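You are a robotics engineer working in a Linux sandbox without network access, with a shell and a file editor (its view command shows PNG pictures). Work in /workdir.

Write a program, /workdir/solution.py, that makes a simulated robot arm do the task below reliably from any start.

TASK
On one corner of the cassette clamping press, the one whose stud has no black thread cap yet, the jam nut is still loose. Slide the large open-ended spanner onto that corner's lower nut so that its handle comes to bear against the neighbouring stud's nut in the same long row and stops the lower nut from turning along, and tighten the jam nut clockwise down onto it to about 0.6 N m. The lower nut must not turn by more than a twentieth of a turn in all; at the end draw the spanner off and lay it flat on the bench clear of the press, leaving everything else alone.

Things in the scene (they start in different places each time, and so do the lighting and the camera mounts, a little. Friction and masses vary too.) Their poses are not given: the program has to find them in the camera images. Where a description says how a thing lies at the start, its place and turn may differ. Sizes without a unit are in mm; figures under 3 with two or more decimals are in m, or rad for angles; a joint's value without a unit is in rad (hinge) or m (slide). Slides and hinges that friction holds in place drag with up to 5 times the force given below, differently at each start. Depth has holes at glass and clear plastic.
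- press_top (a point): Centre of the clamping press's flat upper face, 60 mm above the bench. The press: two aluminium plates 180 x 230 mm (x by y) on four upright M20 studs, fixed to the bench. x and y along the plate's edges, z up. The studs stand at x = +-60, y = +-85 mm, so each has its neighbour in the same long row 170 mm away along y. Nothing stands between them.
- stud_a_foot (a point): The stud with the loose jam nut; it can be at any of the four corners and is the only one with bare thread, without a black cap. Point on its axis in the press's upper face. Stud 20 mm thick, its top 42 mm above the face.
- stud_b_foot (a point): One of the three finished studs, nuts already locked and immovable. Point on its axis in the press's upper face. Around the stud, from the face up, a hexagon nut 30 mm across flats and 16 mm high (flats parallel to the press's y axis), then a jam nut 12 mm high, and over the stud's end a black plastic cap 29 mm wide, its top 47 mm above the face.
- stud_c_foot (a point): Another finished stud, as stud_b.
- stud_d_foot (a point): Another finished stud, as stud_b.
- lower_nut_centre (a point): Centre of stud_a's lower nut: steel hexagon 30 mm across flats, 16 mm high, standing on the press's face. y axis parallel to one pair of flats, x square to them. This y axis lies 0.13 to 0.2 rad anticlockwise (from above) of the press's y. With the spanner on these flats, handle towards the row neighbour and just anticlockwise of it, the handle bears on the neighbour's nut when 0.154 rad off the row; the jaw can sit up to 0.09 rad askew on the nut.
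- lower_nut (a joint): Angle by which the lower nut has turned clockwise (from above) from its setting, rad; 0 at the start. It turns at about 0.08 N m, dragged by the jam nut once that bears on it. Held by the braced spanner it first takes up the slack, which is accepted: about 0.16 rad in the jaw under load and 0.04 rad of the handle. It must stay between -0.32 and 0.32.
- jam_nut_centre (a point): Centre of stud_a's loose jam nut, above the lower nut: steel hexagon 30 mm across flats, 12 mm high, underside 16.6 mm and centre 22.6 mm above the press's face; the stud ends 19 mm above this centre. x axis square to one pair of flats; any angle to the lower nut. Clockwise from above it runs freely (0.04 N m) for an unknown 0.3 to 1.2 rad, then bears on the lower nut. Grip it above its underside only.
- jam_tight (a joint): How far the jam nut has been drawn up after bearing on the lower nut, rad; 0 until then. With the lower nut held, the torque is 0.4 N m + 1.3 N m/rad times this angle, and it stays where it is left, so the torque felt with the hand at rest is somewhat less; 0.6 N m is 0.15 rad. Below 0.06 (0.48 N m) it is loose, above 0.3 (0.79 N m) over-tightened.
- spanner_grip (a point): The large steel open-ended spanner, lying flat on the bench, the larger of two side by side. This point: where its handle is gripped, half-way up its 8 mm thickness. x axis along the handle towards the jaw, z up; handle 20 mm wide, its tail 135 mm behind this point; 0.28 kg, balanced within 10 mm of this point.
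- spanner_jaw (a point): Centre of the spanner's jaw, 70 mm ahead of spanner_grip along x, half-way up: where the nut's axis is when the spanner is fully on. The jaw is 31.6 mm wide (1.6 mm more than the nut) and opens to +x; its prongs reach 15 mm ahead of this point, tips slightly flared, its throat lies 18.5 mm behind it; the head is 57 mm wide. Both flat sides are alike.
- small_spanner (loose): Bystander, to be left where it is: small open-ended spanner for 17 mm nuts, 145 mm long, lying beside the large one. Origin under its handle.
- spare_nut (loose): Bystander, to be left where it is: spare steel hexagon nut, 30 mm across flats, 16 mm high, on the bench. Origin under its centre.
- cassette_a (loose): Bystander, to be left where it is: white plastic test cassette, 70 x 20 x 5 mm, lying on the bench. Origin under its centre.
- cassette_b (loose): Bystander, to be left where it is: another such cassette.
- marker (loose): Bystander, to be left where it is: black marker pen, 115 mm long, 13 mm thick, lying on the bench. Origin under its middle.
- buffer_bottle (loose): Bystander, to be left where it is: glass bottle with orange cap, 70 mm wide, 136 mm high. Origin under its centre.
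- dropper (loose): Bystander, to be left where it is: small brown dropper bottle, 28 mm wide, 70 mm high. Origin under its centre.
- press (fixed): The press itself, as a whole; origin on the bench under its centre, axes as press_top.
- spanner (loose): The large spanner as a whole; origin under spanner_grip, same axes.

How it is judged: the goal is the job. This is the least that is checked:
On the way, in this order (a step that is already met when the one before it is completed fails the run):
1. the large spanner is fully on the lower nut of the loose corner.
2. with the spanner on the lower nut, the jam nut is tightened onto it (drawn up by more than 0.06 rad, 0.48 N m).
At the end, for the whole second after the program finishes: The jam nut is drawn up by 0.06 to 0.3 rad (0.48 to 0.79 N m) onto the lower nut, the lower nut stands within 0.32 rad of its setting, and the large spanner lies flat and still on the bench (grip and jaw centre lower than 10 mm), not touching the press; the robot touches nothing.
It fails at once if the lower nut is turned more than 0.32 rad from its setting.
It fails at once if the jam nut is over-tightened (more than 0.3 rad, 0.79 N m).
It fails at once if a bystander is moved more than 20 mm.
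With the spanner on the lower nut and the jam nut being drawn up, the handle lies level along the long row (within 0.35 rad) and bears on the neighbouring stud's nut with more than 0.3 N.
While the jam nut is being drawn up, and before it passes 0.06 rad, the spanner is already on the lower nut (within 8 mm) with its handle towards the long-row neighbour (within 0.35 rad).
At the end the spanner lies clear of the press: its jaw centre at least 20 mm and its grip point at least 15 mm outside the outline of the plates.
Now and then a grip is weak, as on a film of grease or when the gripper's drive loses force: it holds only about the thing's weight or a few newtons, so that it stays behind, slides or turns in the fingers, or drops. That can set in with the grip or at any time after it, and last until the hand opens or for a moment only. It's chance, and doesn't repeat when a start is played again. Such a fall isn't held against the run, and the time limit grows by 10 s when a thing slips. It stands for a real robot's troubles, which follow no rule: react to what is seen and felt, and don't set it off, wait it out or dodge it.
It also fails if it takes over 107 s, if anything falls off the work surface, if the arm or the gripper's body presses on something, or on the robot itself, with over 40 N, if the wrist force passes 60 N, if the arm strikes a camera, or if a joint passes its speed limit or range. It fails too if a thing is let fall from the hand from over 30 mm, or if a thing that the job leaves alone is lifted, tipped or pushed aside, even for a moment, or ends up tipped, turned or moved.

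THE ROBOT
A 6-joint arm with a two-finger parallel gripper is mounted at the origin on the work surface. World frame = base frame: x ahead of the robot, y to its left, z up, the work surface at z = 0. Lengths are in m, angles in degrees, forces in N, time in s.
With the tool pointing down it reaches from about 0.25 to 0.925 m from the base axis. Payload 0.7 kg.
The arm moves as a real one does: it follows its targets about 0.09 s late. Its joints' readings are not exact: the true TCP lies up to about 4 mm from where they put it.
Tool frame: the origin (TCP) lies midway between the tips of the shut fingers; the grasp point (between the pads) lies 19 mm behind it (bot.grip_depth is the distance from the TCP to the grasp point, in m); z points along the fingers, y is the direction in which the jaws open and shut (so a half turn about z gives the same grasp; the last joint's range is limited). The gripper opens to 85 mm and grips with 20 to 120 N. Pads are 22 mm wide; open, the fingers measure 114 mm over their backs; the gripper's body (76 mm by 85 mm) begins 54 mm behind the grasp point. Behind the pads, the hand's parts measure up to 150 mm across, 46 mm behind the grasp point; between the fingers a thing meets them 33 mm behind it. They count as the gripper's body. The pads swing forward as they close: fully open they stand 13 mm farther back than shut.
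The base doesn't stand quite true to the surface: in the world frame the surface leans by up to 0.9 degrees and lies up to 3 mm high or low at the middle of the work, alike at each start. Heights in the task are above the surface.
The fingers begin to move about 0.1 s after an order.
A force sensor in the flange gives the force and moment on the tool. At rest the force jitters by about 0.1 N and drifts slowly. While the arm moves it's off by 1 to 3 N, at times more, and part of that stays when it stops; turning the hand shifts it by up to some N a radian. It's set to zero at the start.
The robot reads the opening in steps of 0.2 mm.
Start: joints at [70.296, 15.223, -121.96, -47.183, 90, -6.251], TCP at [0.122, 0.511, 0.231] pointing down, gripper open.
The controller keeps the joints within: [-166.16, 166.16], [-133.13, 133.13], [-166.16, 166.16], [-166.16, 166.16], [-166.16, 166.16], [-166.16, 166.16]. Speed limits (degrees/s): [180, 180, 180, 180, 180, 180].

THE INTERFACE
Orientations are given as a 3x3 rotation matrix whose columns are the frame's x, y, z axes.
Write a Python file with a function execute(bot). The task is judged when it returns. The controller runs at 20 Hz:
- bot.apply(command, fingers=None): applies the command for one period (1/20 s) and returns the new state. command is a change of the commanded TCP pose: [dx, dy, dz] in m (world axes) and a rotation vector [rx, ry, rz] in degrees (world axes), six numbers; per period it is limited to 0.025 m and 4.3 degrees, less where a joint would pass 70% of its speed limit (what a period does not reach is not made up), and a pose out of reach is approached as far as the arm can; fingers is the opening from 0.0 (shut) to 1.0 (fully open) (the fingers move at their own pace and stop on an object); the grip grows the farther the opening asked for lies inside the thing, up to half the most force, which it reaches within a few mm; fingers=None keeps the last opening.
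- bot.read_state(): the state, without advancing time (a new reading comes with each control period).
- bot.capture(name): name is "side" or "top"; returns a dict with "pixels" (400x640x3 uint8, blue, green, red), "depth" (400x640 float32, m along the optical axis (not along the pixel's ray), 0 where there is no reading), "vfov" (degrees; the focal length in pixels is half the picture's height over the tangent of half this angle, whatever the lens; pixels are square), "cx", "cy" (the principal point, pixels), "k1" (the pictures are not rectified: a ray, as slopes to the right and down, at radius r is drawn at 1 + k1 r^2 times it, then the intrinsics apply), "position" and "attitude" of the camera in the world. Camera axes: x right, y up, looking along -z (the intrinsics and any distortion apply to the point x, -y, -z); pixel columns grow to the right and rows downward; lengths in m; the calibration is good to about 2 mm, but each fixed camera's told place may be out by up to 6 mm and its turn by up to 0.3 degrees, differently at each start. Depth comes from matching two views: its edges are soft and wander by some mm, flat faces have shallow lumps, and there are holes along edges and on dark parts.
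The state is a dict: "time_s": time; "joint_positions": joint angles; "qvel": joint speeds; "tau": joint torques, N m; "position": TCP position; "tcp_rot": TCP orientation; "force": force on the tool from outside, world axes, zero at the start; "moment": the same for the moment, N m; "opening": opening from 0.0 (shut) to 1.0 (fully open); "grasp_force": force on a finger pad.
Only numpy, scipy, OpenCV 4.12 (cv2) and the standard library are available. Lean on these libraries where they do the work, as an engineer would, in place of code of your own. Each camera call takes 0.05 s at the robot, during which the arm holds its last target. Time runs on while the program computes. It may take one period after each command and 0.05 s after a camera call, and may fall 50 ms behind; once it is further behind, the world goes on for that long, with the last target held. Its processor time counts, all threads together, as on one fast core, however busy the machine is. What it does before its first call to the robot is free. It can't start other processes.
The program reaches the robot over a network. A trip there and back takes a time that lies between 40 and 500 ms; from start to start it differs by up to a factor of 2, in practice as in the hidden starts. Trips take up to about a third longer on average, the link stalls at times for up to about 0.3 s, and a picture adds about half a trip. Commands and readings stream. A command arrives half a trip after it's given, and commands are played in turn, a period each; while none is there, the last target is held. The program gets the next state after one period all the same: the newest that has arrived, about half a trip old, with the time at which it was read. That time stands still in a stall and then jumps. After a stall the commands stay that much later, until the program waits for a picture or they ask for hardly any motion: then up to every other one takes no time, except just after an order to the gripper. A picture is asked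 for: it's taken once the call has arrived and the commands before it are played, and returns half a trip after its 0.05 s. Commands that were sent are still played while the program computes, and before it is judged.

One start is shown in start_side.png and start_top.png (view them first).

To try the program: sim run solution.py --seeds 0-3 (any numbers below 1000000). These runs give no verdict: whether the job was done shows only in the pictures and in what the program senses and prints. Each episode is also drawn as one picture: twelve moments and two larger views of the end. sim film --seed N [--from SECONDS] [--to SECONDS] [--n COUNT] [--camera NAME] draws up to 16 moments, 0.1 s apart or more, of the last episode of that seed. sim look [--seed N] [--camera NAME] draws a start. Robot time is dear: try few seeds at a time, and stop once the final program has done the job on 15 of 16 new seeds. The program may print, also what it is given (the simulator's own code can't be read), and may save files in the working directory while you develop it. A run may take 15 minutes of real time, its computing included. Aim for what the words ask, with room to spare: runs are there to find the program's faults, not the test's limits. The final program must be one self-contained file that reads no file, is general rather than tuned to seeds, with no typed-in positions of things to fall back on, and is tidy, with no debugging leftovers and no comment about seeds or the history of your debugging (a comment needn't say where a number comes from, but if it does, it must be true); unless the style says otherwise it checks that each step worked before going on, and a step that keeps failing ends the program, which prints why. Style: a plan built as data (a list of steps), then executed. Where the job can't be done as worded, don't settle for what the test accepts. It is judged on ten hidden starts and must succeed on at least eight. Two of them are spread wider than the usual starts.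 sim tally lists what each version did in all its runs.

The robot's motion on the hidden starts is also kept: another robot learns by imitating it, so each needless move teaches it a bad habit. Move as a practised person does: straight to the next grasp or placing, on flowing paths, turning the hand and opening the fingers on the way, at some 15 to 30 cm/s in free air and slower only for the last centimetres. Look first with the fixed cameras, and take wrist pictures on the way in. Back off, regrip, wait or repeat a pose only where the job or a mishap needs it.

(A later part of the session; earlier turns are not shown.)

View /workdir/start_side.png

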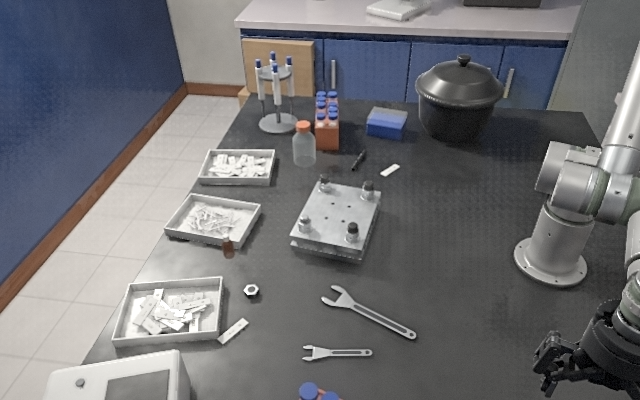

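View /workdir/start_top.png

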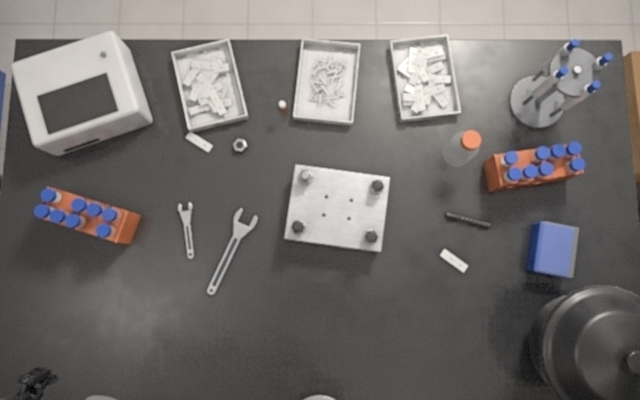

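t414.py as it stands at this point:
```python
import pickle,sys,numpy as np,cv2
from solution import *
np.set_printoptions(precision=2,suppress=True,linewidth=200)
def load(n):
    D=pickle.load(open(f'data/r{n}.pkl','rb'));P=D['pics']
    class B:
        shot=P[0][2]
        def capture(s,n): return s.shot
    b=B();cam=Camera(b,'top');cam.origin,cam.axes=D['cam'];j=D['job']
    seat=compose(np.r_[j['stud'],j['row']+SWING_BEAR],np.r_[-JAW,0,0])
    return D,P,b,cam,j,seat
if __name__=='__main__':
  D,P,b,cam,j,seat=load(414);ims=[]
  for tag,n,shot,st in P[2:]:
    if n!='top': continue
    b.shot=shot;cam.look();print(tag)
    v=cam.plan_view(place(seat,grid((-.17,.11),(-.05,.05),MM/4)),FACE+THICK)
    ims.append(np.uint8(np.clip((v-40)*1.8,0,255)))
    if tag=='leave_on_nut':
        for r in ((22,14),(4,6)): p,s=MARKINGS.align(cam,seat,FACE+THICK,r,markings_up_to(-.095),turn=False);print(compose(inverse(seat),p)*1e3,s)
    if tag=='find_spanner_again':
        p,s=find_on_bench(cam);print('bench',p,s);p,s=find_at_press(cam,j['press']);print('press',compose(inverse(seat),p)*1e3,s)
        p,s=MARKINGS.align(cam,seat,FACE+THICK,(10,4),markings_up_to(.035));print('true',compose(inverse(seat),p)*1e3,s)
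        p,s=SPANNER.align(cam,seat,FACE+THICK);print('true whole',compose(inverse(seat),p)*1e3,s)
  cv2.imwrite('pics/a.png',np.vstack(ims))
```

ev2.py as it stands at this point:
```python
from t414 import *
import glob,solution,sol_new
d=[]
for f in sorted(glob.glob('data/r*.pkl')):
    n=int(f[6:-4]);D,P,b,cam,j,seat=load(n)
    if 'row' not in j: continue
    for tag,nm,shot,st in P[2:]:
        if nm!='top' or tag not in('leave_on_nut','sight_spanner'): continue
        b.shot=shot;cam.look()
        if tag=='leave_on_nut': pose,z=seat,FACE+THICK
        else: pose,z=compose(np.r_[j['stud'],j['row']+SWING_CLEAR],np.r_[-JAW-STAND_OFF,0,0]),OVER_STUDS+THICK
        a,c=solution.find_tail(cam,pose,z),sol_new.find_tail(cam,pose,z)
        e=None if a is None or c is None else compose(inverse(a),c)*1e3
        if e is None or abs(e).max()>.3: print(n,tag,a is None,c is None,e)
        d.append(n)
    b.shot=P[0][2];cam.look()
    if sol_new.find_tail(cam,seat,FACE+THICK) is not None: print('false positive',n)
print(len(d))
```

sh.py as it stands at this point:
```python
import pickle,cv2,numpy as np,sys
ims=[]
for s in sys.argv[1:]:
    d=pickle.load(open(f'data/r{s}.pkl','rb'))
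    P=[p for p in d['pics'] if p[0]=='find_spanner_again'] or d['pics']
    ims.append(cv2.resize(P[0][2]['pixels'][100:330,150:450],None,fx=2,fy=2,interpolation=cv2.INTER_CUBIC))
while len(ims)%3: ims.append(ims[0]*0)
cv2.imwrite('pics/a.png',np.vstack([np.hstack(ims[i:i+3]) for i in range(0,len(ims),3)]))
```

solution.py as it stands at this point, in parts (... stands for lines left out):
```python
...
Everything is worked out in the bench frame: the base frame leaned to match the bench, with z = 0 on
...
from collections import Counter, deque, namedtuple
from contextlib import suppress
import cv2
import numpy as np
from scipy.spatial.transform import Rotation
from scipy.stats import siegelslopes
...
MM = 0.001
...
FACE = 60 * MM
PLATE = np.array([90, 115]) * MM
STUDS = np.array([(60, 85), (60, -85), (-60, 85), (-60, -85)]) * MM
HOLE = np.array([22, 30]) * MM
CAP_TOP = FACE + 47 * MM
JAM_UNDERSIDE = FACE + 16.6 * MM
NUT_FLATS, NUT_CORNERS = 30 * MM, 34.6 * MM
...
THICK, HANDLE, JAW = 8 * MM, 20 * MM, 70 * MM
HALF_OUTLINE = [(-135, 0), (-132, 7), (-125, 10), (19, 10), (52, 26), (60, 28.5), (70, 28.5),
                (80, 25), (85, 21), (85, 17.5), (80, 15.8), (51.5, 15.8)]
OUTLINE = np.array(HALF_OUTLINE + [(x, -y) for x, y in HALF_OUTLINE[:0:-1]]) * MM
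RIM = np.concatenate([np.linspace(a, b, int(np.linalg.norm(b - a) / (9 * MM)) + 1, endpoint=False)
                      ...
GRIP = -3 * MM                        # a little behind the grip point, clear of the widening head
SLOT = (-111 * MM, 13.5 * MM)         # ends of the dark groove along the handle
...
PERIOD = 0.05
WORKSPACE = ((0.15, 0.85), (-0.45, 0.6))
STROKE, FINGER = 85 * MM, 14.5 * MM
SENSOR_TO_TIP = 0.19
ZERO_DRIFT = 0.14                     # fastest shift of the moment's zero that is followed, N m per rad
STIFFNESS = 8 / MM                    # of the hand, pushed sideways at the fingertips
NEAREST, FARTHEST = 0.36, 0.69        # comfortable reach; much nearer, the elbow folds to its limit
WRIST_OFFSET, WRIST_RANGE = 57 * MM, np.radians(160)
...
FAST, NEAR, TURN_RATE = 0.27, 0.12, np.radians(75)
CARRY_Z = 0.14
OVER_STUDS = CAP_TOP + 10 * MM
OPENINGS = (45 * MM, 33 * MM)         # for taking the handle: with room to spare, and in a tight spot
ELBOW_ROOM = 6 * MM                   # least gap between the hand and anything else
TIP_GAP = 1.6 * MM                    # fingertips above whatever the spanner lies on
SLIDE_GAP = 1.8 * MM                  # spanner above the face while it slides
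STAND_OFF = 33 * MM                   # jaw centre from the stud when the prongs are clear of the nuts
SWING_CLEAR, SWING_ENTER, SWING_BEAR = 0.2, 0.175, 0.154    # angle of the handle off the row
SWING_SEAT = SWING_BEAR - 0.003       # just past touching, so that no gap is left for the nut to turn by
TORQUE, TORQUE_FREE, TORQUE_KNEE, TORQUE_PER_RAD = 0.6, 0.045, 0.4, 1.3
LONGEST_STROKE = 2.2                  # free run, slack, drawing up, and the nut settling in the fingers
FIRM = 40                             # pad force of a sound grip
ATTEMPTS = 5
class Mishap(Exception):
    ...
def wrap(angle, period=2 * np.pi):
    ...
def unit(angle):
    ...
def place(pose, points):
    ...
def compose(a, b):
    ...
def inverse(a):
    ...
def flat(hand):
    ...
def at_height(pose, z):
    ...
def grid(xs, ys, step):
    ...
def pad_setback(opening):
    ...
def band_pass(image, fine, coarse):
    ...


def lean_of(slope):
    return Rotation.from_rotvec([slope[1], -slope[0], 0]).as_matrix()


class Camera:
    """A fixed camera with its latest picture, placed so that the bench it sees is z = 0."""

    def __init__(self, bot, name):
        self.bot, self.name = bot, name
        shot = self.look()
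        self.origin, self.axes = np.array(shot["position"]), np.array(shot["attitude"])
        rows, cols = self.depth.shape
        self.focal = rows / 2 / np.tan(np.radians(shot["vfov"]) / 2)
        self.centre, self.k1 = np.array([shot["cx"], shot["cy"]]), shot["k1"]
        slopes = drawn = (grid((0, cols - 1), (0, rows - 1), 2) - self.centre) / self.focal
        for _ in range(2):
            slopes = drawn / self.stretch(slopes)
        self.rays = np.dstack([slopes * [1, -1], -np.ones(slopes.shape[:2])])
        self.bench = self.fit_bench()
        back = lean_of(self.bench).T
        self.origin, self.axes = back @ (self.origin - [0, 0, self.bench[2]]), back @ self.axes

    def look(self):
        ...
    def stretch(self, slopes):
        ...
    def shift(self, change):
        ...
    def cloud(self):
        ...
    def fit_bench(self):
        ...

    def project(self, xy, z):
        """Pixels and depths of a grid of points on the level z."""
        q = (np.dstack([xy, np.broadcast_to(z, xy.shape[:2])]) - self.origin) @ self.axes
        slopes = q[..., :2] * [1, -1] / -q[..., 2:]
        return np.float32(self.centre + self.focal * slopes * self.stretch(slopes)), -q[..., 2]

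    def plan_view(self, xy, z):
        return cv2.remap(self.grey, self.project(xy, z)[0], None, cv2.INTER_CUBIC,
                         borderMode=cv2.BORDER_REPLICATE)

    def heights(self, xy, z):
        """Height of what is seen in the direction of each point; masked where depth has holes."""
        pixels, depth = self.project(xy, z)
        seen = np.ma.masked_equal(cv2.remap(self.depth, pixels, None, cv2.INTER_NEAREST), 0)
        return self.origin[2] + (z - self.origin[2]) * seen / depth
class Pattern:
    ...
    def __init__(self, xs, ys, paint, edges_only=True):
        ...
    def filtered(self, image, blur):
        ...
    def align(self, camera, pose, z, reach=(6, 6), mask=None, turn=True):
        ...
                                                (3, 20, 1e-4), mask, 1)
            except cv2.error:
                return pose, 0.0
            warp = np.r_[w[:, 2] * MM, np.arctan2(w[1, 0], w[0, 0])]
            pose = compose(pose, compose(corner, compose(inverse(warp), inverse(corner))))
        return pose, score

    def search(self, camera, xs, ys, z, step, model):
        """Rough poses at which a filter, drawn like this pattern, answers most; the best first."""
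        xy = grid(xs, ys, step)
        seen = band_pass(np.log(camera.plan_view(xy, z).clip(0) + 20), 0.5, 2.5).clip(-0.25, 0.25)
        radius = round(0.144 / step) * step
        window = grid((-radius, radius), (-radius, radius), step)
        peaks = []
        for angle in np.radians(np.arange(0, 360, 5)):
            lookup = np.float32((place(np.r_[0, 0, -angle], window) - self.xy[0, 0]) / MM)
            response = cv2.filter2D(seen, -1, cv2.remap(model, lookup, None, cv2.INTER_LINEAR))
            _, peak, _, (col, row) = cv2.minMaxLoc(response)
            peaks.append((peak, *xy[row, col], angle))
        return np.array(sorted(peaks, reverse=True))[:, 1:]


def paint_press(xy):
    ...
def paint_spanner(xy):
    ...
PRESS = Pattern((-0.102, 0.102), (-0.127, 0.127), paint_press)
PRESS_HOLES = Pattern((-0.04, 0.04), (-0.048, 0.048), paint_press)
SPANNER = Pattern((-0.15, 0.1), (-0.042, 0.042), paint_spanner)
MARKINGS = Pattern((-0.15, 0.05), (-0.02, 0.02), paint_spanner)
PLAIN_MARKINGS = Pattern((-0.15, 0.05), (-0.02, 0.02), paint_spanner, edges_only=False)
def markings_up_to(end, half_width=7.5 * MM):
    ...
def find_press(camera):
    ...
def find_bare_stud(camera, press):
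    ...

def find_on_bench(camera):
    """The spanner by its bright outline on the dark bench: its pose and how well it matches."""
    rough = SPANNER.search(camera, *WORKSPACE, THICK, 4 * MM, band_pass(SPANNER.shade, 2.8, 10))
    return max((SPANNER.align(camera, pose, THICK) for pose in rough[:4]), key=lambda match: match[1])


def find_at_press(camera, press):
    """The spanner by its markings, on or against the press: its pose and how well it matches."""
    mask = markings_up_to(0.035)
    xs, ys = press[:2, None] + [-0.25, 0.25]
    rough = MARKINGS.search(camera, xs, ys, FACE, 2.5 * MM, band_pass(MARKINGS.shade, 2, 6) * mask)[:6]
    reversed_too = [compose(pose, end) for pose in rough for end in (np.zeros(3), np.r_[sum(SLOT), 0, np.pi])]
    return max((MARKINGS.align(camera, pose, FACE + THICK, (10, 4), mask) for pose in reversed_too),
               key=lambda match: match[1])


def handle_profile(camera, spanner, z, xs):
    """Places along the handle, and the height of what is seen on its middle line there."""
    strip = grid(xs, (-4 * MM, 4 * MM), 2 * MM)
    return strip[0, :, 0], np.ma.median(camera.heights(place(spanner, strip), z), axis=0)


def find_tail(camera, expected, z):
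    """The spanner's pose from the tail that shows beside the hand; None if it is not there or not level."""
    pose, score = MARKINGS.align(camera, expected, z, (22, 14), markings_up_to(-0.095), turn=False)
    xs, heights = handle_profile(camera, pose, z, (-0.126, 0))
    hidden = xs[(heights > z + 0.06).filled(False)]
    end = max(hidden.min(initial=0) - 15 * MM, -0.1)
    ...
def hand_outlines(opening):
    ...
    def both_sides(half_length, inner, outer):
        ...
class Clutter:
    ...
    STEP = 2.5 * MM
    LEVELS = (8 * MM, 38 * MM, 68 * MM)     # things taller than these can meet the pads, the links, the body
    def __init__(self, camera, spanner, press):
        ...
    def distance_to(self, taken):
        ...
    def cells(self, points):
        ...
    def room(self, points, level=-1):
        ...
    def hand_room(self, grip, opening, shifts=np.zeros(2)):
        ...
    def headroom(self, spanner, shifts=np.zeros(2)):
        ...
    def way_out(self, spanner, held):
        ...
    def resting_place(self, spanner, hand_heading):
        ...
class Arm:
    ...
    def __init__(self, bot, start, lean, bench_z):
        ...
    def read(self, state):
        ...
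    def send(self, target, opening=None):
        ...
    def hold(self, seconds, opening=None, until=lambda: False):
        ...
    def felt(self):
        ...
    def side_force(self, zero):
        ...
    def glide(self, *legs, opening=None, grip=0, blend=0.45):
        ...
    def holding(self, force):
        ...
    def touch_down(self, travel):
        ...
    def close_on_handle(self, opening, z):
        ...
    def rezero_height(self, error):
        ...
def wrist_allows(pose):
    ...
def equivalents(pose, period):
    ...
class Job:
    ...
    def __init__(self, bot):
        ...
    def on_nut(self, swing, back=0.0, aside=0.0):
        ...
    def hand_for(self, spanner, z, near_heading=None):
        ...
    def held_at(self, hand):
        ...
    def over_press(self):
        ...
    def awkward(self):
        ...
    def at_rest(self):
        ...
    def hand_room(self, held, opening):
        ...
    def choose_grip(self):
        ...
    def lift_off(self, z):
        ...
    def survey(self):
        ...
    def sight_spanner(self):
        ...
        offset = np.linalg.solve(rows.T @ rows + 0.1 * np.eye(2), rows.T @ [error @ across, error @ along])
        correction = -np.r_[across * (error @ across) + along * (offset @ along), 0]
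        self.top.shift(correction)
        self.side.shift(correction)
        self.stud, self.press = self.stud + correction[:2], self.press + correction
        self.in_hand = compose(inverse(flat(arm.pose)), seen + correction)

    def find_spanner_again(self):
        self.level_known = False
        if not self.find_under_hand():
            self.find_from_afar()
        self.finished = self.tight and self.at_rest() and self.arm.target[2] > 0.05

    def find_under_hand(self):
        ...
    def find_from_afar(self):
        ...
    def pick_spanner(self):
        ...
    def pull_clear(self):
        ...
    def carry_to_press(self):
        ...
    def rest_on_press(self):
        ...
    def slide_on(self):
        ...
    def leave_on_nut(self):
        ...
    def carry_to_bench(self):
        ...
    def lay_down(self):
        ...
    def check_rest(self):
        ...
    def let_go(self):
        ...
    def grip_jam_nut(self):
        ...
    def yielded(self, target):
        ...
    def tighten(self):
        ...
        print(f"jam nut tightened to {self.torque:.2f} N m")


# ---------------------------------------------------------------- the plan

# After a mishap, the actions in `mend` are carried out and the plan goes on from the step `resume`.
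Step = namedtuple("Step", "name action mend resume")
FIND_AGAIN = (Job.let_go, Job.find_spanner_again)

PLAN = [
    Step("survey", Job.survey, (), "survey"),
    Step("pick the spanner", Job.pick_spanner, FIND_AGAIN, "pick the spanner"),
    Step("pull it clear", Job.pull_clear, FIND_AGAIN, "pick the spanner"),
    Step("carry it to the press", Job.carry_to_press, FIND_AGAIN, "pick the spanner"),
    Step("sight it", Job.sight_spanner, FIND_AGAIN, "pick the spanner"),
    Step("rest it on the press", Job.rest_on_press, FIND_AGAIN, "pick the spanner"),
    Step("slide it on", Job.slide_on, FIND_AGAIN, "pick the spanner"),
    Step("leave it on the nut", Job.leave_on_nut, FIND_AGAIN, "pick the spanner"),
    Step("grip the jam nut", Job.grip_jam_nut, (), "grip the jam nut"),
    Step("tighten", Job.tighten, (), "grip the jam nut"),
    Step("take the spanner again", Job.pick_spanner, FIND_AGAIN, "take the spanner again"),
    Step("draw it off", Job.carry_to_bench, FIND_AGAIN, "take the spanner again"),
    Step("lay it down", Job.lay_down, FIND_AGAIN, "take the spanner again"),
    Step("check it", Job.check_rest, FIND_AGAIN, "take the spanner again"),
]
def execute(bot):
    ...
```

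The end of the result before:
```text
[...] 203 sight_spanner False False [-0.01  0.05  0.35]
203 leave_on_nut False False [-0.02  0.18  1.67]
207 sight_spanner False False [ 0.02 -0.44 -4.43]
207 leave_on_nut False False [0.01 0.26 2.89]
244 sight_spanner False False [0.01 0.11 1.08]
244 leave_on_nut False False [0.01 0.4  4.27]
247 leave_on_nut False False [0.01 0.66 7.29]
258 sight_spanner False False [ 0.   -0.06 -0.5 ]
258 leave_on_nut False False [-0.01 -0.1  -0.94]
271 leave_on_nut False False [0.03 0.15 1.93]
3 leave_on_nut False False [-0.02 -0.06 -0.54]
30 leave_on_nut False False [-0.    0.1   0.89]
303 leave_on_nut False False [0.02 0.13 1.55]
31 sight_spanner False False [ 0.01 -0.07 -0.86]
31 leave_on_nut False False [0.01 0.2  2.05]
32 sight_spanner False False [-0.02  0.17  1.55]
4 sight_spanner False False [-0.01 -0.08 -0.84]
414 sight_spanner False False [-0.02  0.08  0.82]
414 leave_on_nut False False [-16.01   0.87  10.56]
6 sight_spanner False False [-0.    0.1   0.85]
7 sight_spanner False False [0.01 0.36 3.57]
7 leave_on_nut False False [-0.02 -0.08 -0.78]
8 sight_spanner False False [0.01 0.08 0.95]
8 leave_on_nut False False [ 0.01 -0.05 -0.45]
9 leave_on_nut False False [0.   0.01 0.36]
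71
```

```bash
cd /workdir && cp sol_new.py solution.py && python3 - <<'E'
s=open('/workdir/solution.py').read()
def R(a,b):
    global s
    assert s.count(a)==1,a
    s=s.replace(a,b)
R('''"""A fixed camera with its latest picture, placed so that the bench it sees is z = 0."""''','''"""A fixed camera with its first and its latest picture, placed so that the bench it sees is z = 0."""''')
R('''        self.origin, self.axes = np.array(shot["position"])''','''        self.first = self.grey
        self.origin, self.axes = np.array(shot["position"])''')
R('''    def plan_view(self, xy, z):
        return cv2.remap(self.grey, self.project(xy, z)[0], None, cv2.INTER_CUBIC,
                         borderMode=cv2.BORDER_REPLICATE)
''','''    def plan_view(self, xy, z, first=False):
        return cv2.remap(self.first if first else self.grey, self.project(xy, z)[0], None, cv2.INTER_CUBIC,
                         borderMode=cv2.BORDER_REPLICATE)
''')
R('''    def search(self, camera, xs, ys, z, step, model):''','''    def is_new(self, camera, pose, z):
        """Whether the place looks different from how it did in the camera's first picture."""
        now, before = (self.filtered(camera.plan_view(place(pose, self.xy), z, first), 0.7)
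                       for first in (False, True))
        return cv2.computeECC(now, before, np.uint8(self.shade > 0.5)) < 0.6

    def search(self, camera, xs, ys, z, step, model, new_only=False):''')
R('''        seen = band_pass(np.log(camera.plan_view(xy, z).clip(0) + 20), 0.5, 2.5).clip(-0.25, 0.25)
''','''        now, before = (np.log(camera.plan_view(xy, z, first).clip(0) + 20) for first in (False, True))
        seen = band_pass(now - before if new_only else now, 0.5, 2.5).clip(-0.25, 0.25)
''')
R('''    rough = MARKINGS.search(camera, xs, ys, FACE, 2.5 * MM, band_pass(MARKINGS.shade, 2, 6) * mask)[:6]
''','''    model = band_pass(MARKINGS.shade, 2, 6) * mask
    rough = MARKINGS.search(camera, xs, ys, FACE, 2.5 * MM, model, new_only=True)[:6]
''')
R('''    return max((MARKINGS.align(camera, pose, FACE + THICK, (10, 4), mask) for pose in reversed_too),
               key=lambda match: match[1])
''','''    matches = [MARKINGS.align(camera, pose, FACE + THICK, (10, 4), mask) for pose in reversed_too]
    return max((match for match in matches if MARKINGS.is_new(camera, match[0], FACE + THICK)),
               key=lambda match: match[1], default=(None, 0.0))
''')
open('/workdir/solution.py','w').write(s)
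E
cat > ev3.py <<'E'
from t414 import *
import glob,sol_new,time
ims=[]
for f in sorted(glob.glob('data/r*.pkl')):
    n=int(f[6:-4]);D,P,b,cam,j,seat=load(n)
    if 'row' not in j: continue
    for tag,nm,shot,st in P[2:]:
        if nm!='top' or tag not in('find_spanner_again',) or st['position'][2]<.2: continue
        b.shot=shot;cam.look();t=time.time()
        p,s=find_at_press(cam,j['press']);t=time.time()-t;q,so=sol_new.find_at_press(cam,j['press']);r,sb=find_on_bench(cam)
        msg=''
        if p is not None and s>.5:
            rev=compose(p,np.r_[sum(SLOT),0,np.pi]);m=markings_up_to(.035);m2=markings_up_to(.035,5.5*MM)
            now,be=(MARKINGS.filtered(cam.plan_view(place(p,MARKINGS.xy),FACE+THICK,k),.7) for k in (0,1))
            msg='rev %.2f | plain %.2f rev %.2f | same %.2f'%(MARKINGS.align(cam,rev,FACE+THICK,(10,4),m)[1],PLAIN_MARKINGS.align(cam,p,FACE+THICK,(3,3),m2)[1],PLAIN_MARKINGS.align(cam,rev,FACE+THICK,(10,4),m2)[1],cv2.computeECC(now,be,np.uint8(MARKINGS.shade>.5)))
        print(n,'bench %.2f old %.2f new %.2f t %.2f'%(sb,so,s,t),msg)
        im=cv2.resize(shot['pixels'],None,fx=2,fy=2,interpolation=cv2.INTER_CUBIC)
        if p is not None and s>.6: cv2.polylines(im,[np.int32(cam.project(place(p,OUTLINE)[None],FACE+THICK)[0][0]*2)],1,(0,255,0))
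        im=im[220:620,380:860].copy();cv2.putText(im,str(n),(5,22),0,.7,(0,255,255),2);ims.append(im)
while len(ims)%4: ims.append(ims[0]*0)
cv2.imwrite('pics/a.png',np.vstack([np.hstack(ims[i:i+4]) for i in range(0,len(ims),4)]))
E
python3 ev3.py
```

View /workdir/pics/a.png

```text
0 bench 0.94 old 0.79 new 0.00 t 0.27 
0 bench 0.89 old 0.94 new 0.94 t 0.27 rev 0.87 | plain 0.90 rev 0.87 | same 0.04
1 bench 0.61 old 0.96 new 0.96 t 0.30 rev 0.90 | plain 0.99 rev 0.86 | same -0.01
17 bench 0.55 old 0.92 new 0.92 t 0.31 rev 0.87 | plain 0.98 rev 0.87 | same -0.04
244 bench 0.38 old 0.97 new 0.97 t 0.27 rev 0.86 | plain 0.99 rev 0.86 | same 0.34
3 bench 0.97 old 0.87 new 0.87 t 0.31 rev 0.96 | plain 0.90 rev 0.91 | same -0.04
4 bench 0.85 old 0.88 new 0.88 t 0.27 rev 0.87 | plain 0.86 rev 0.94 | same 0.10
414 bench 0.46 old 0.80 new 0.16 t 0.27 
5 bench 0.86 old 0.96 new 0.96 t 0.31 rev 0.89 | plain 0.92 rev 0.79 | same -0.06
6 bench 0.62 old 0.97 new 0.97 t 0.26 rev 0.89 | plain 0.92 rev 0.75 | same -0.00
6 bench 0.62 old 0.98 new 0.98 t 0.28 rev 0.89 | plain 0.93 rev 0.77 | same 0.03
```

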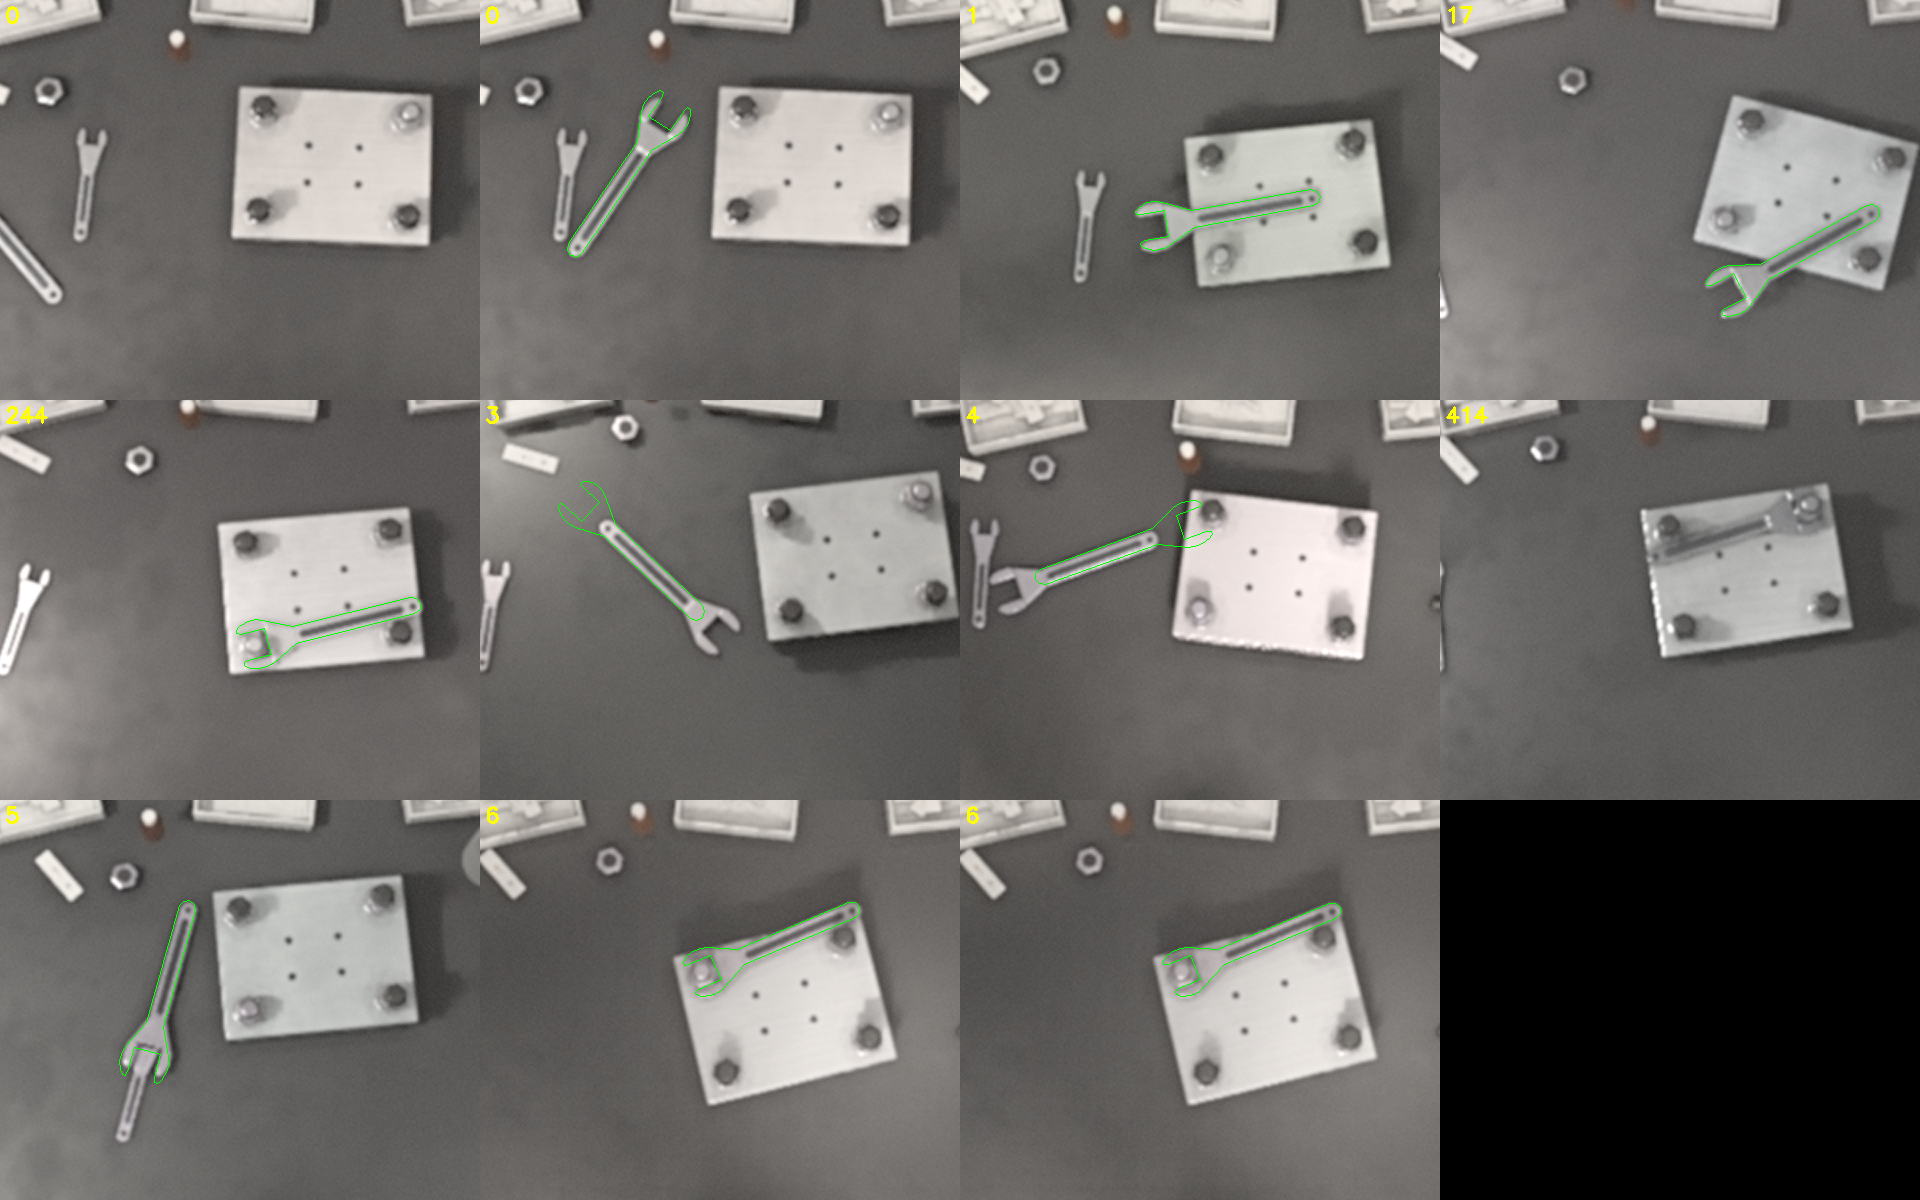

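```bash
cd /workdir && cat > d414.py <<'E'
from t414 import *
D,P,b,cam,j,seat=load(414);b.shot=[p for p in P if p[0]=='find_spanner_again'][-1][2];cam.look()
mask=markings_up_to(.035);xs,ys=j['press'][:2,None]+[-.25,.25]
for name,model in (('a',band_pass(MARKINGS.shade,2,6)*mask),):
  for p in MARKINGS.search(cam,xs,ys,FACE,2.5*MM,model,True)[:8]:
    q,s=MARKINGS.align(cam,p,FACE+THICK,(10,4),mask)
    now,be=(MARKINGS.filtered(cam.plan_view(place(q,MARKINGS.xy),FACE+THICK,k),.7) for k in (0,1))
    print(compose(inverse(seat),p)*[1e3,1e3,57.3],compose(inverse(seat),q)*[1e3,1e3,57.3],s,cv2.computeECC(now,be,np.uint8(MARKINGS.shade>.5)))
xy=grid(xs,ys,2.5*MM);now,be=(np.log(cam.plan_view(xy,FACE,k).clip(0)+20) for k in (0,1))
cv2.imwrite('pics/a.png',cv2.resize(np.uint8(np.hstack([(now-be)*300,band_pass(now-be,.5,2.5)*500]).clip(-128,127)+128),None,fx=4,fy=4))
E
python3 d414.py
```

View /workdir/pics/a.png

```text
[-267.66  -13.55  191.88] [-257.05  -15.41  191.88] 0.0 0.3289463097530341
[-171.32    7.51  371.9 ] [-175.08   10.81  371.9 ] 0.0 0.5651351200406919
[-268.4   -23.83  311.89] [-282.6     4.88  313.9 ] 0.16243127980088387 0.11421287194450205
[-266.1    -8.8   186.88] [-258.28   -6.85  186.88] 0.0 0.2620094178140182
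[-172.88    2.76  366.9 ] [-175.34    6.5   366.9 ] 0.0 0.5344010926894425
[-264.46  -19.86  316.89] [-263.55  -26.2   316.89] 0.0 0.008339755668363908
[-97.75  -0.79 181.88] [-96.92  -0.25 180.48] 0.7026476711231118 0.635225226633332
[  1.05   3.68 361.89] [  0.45   0.79 360.46] 0.7378154050725739 0.2732567724907264
```

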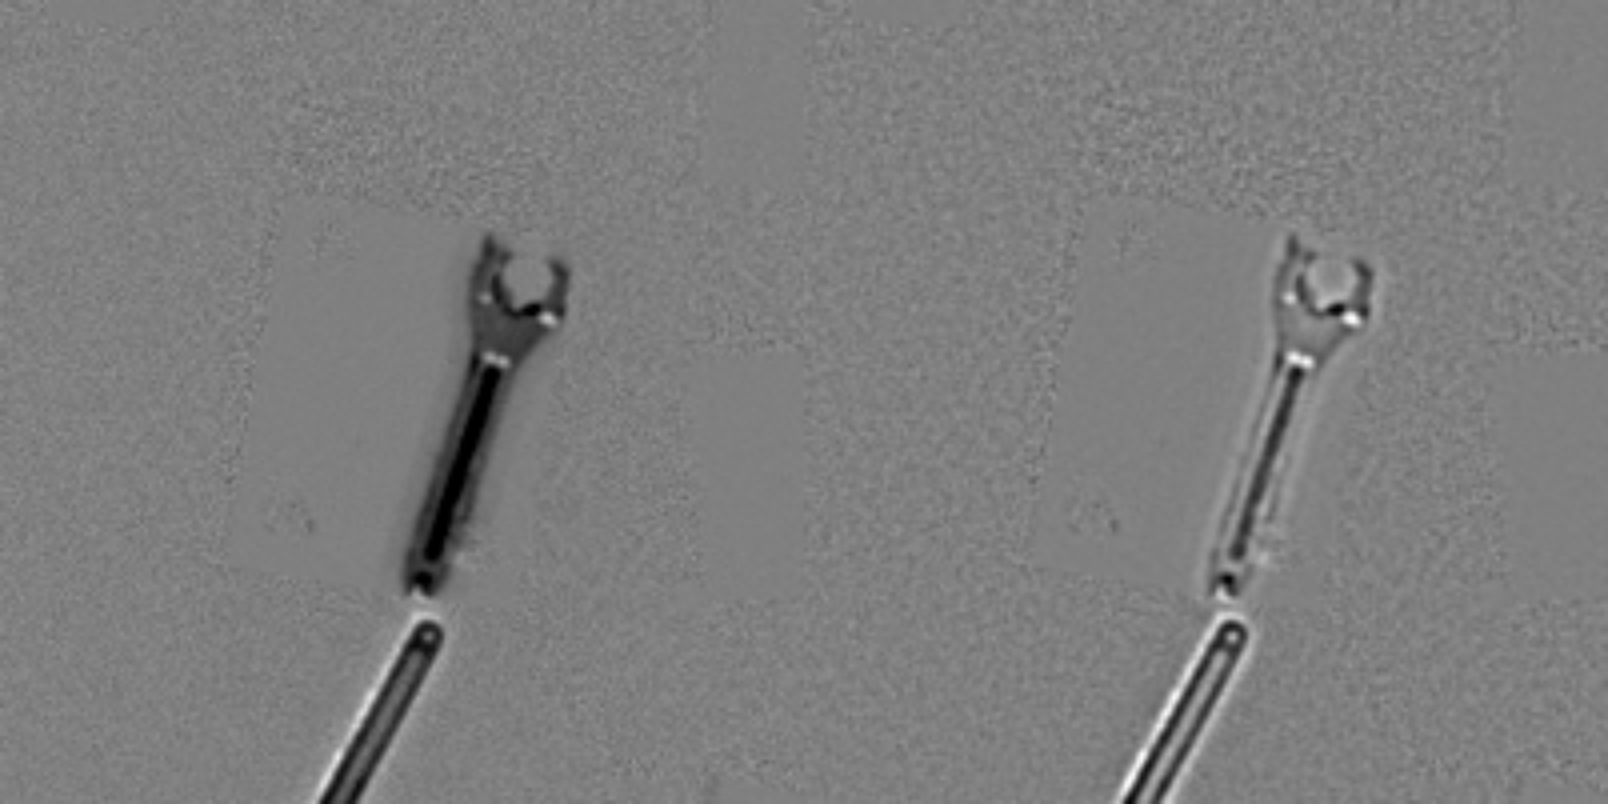

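```bash
cd /workdir && python3 - <<'E'
s=open('/workdir/solution.py').read()
def R(a,b):
    global s
    assert s.count(a)==1,a
    s=s.replace(a,b)
R('''    def plan_view(self, xy, z, first=False):
        return cv2.remap(self.first if first else self.grey, self.project(xy, z)[0], None, cv2.INTER_CUBIC,
                         borderMode=cv2.BORDER_REPLICATE)
''','''    def plan_view(self, xy, z):
        return cv2.remap(self.grey, self.project(xy, z)[0], None, cv2.INTER_CUBIC,
                         borderMode=cv2.BORDER_REPLICATE)

    def changed(self, xy, z):
        """Which of the points look different from how they did in the first picture."""
        change = cv2.GaussianBlur(np.log((self.grey + 20) / (self.first + 20)), (0, 0), 0.7)
        return cv2.remap(np.uint8(abs(change) > 0.08), self.project(xy, z)[0], None, cv2.INTER_NEAREST)
''')
a=s.index('    def is_new');b=s.index('    def search(');s=s[:a]+s[b:]
R('''        now, before = (np.log(camera.plan_view(xy, z, first).clip(0) + 20) for first in (False, True))
        seen = band_pass(now - before if new_only else now, 0.5, 2.5).clip(-0.25, 0.25)
''','''        seen = band_pass(np.log(camera.plan_view(xy, z).clip(0) + 20), 0.5, 2.5).clip(-0.25, 0.25)
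        if new_only:
            seen *= cv2.dilate(camera.changed(xy, z), np.ones((5, 5)))
''')
a=s.index('def find_at_press');b=s.index('def handle_profile')
s=s[:a]+'''def find_at_press(camera, press):
    """The spanner by its markings, newly come onto or against the press: its pose and how well it matches."""
    z, mask = FACE + THICK, markings_up_to(0.035)
    xs, ys = press[:2, None] + [-0.25, 0.25]
    model = band_pass(MARKINGS.shade, 2, 6) * mask
    rough = MARKINGS.search(camera, xs, ys, FACE, 2.5 * MM, model, new_only=True)
    pose, score = max((MARKINGS.align(camera, pose, z, (20, 4), mask) for pose in rough[:4]),
                      key=lambda match: match[1])
    if camera.changed(place(pose, MARKINGS.xy), z)[mask > 0].mean() < 0.25:
        return None, 0.0
    # The groove is much the same either way round: the eye at one of its ends tells the tail.
    ends = [PLAIN_MARKINGS.align(camera, end, z, (20, 2), markings_up_to(-0.095, 5.5 * MM), turn=False)
            for end in (pose, compose(pose, np.r_[sum(SLOT), 0, np.pi]))]
    return MARKINGS.align(camera, max(ends, key=lambda match: match[1])[0], z, (2, 2), mask)


'''+s[b:]
R("    pose, score = max((MARKINGS.align(camera, pose, z, (20, 4), mask) for pose in rough[:4]),\n                      key=lambda match: match[1])","    pose, _ = max((MARKINGS.align(camera, pose, z, (20, 4), mask) for pose in rough[:4]),\n                  key=lambda match: match[1])")
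open('/workdir/solution.py','w').write(s)
s=open('/workdir/ev3.py').read()
a=s.index("            now,be=");b=s.index("        print(n,")
s=s[:a]+"            m2=markings_up_to(-.095,5.5*MM);msg='ends %.2f %.2f changed %.2f'%(*[PLAIN_MARKINGS.align(cam,e,FACE+THICK,(20,2),m2,turn=False)[1] for e in (p,rev)],cam.changed(place(p,MARKINGS.xy),FACE+THICK)[m>0].mean())\n"+s[b:]
open('/workdir/ev3.py','w').write(s)
E
python3 ev3.py
```

View /workdir/pics/a.png

```text
0 bench 0.94 old 0.79 new 0.00 t 0.21 
0 bench 0.89 old 0.94 new 0.94 t 0.22 ends 0.98 0.87 changed 0.81
1 bench 0.61 old 0.96 new 0.96 t 0.24 ends 0.98 0.80 changed 0.98
17 bench 0.55 old 0.92 new 0.92 t 0.23 ends 0.99 0.80 changed 0.98
244 bench 0.38 old 0.97 new 0.97 t 0.23 ends 0.98 0.80 changed 0.88
3 bench 0.97 old 0.87 new 0.96 t 0.23 ends 0.97 0.87 changed 0.80
4 bench 0.85 old 0.88 new 0.96 t 0.22 ends 0.95 0.83 changed 0.87
414 bench 0.46 old 0.80 new 0.74 t 0.23 ends 0.89 0.83 changed 0.97
5 bench 0.86 old 0.96 new 0.96 t 0.22 ends 0.97 0.80 changed 0.83
6 bench 0.62 old 0.97 new 0.97 t 0.23 ends 0.93 0.81 changed 0.95
6 bench 0.62 old 0.98 new 0.98 t 0.22 ends 0.93 0.81 changed 0.95
```

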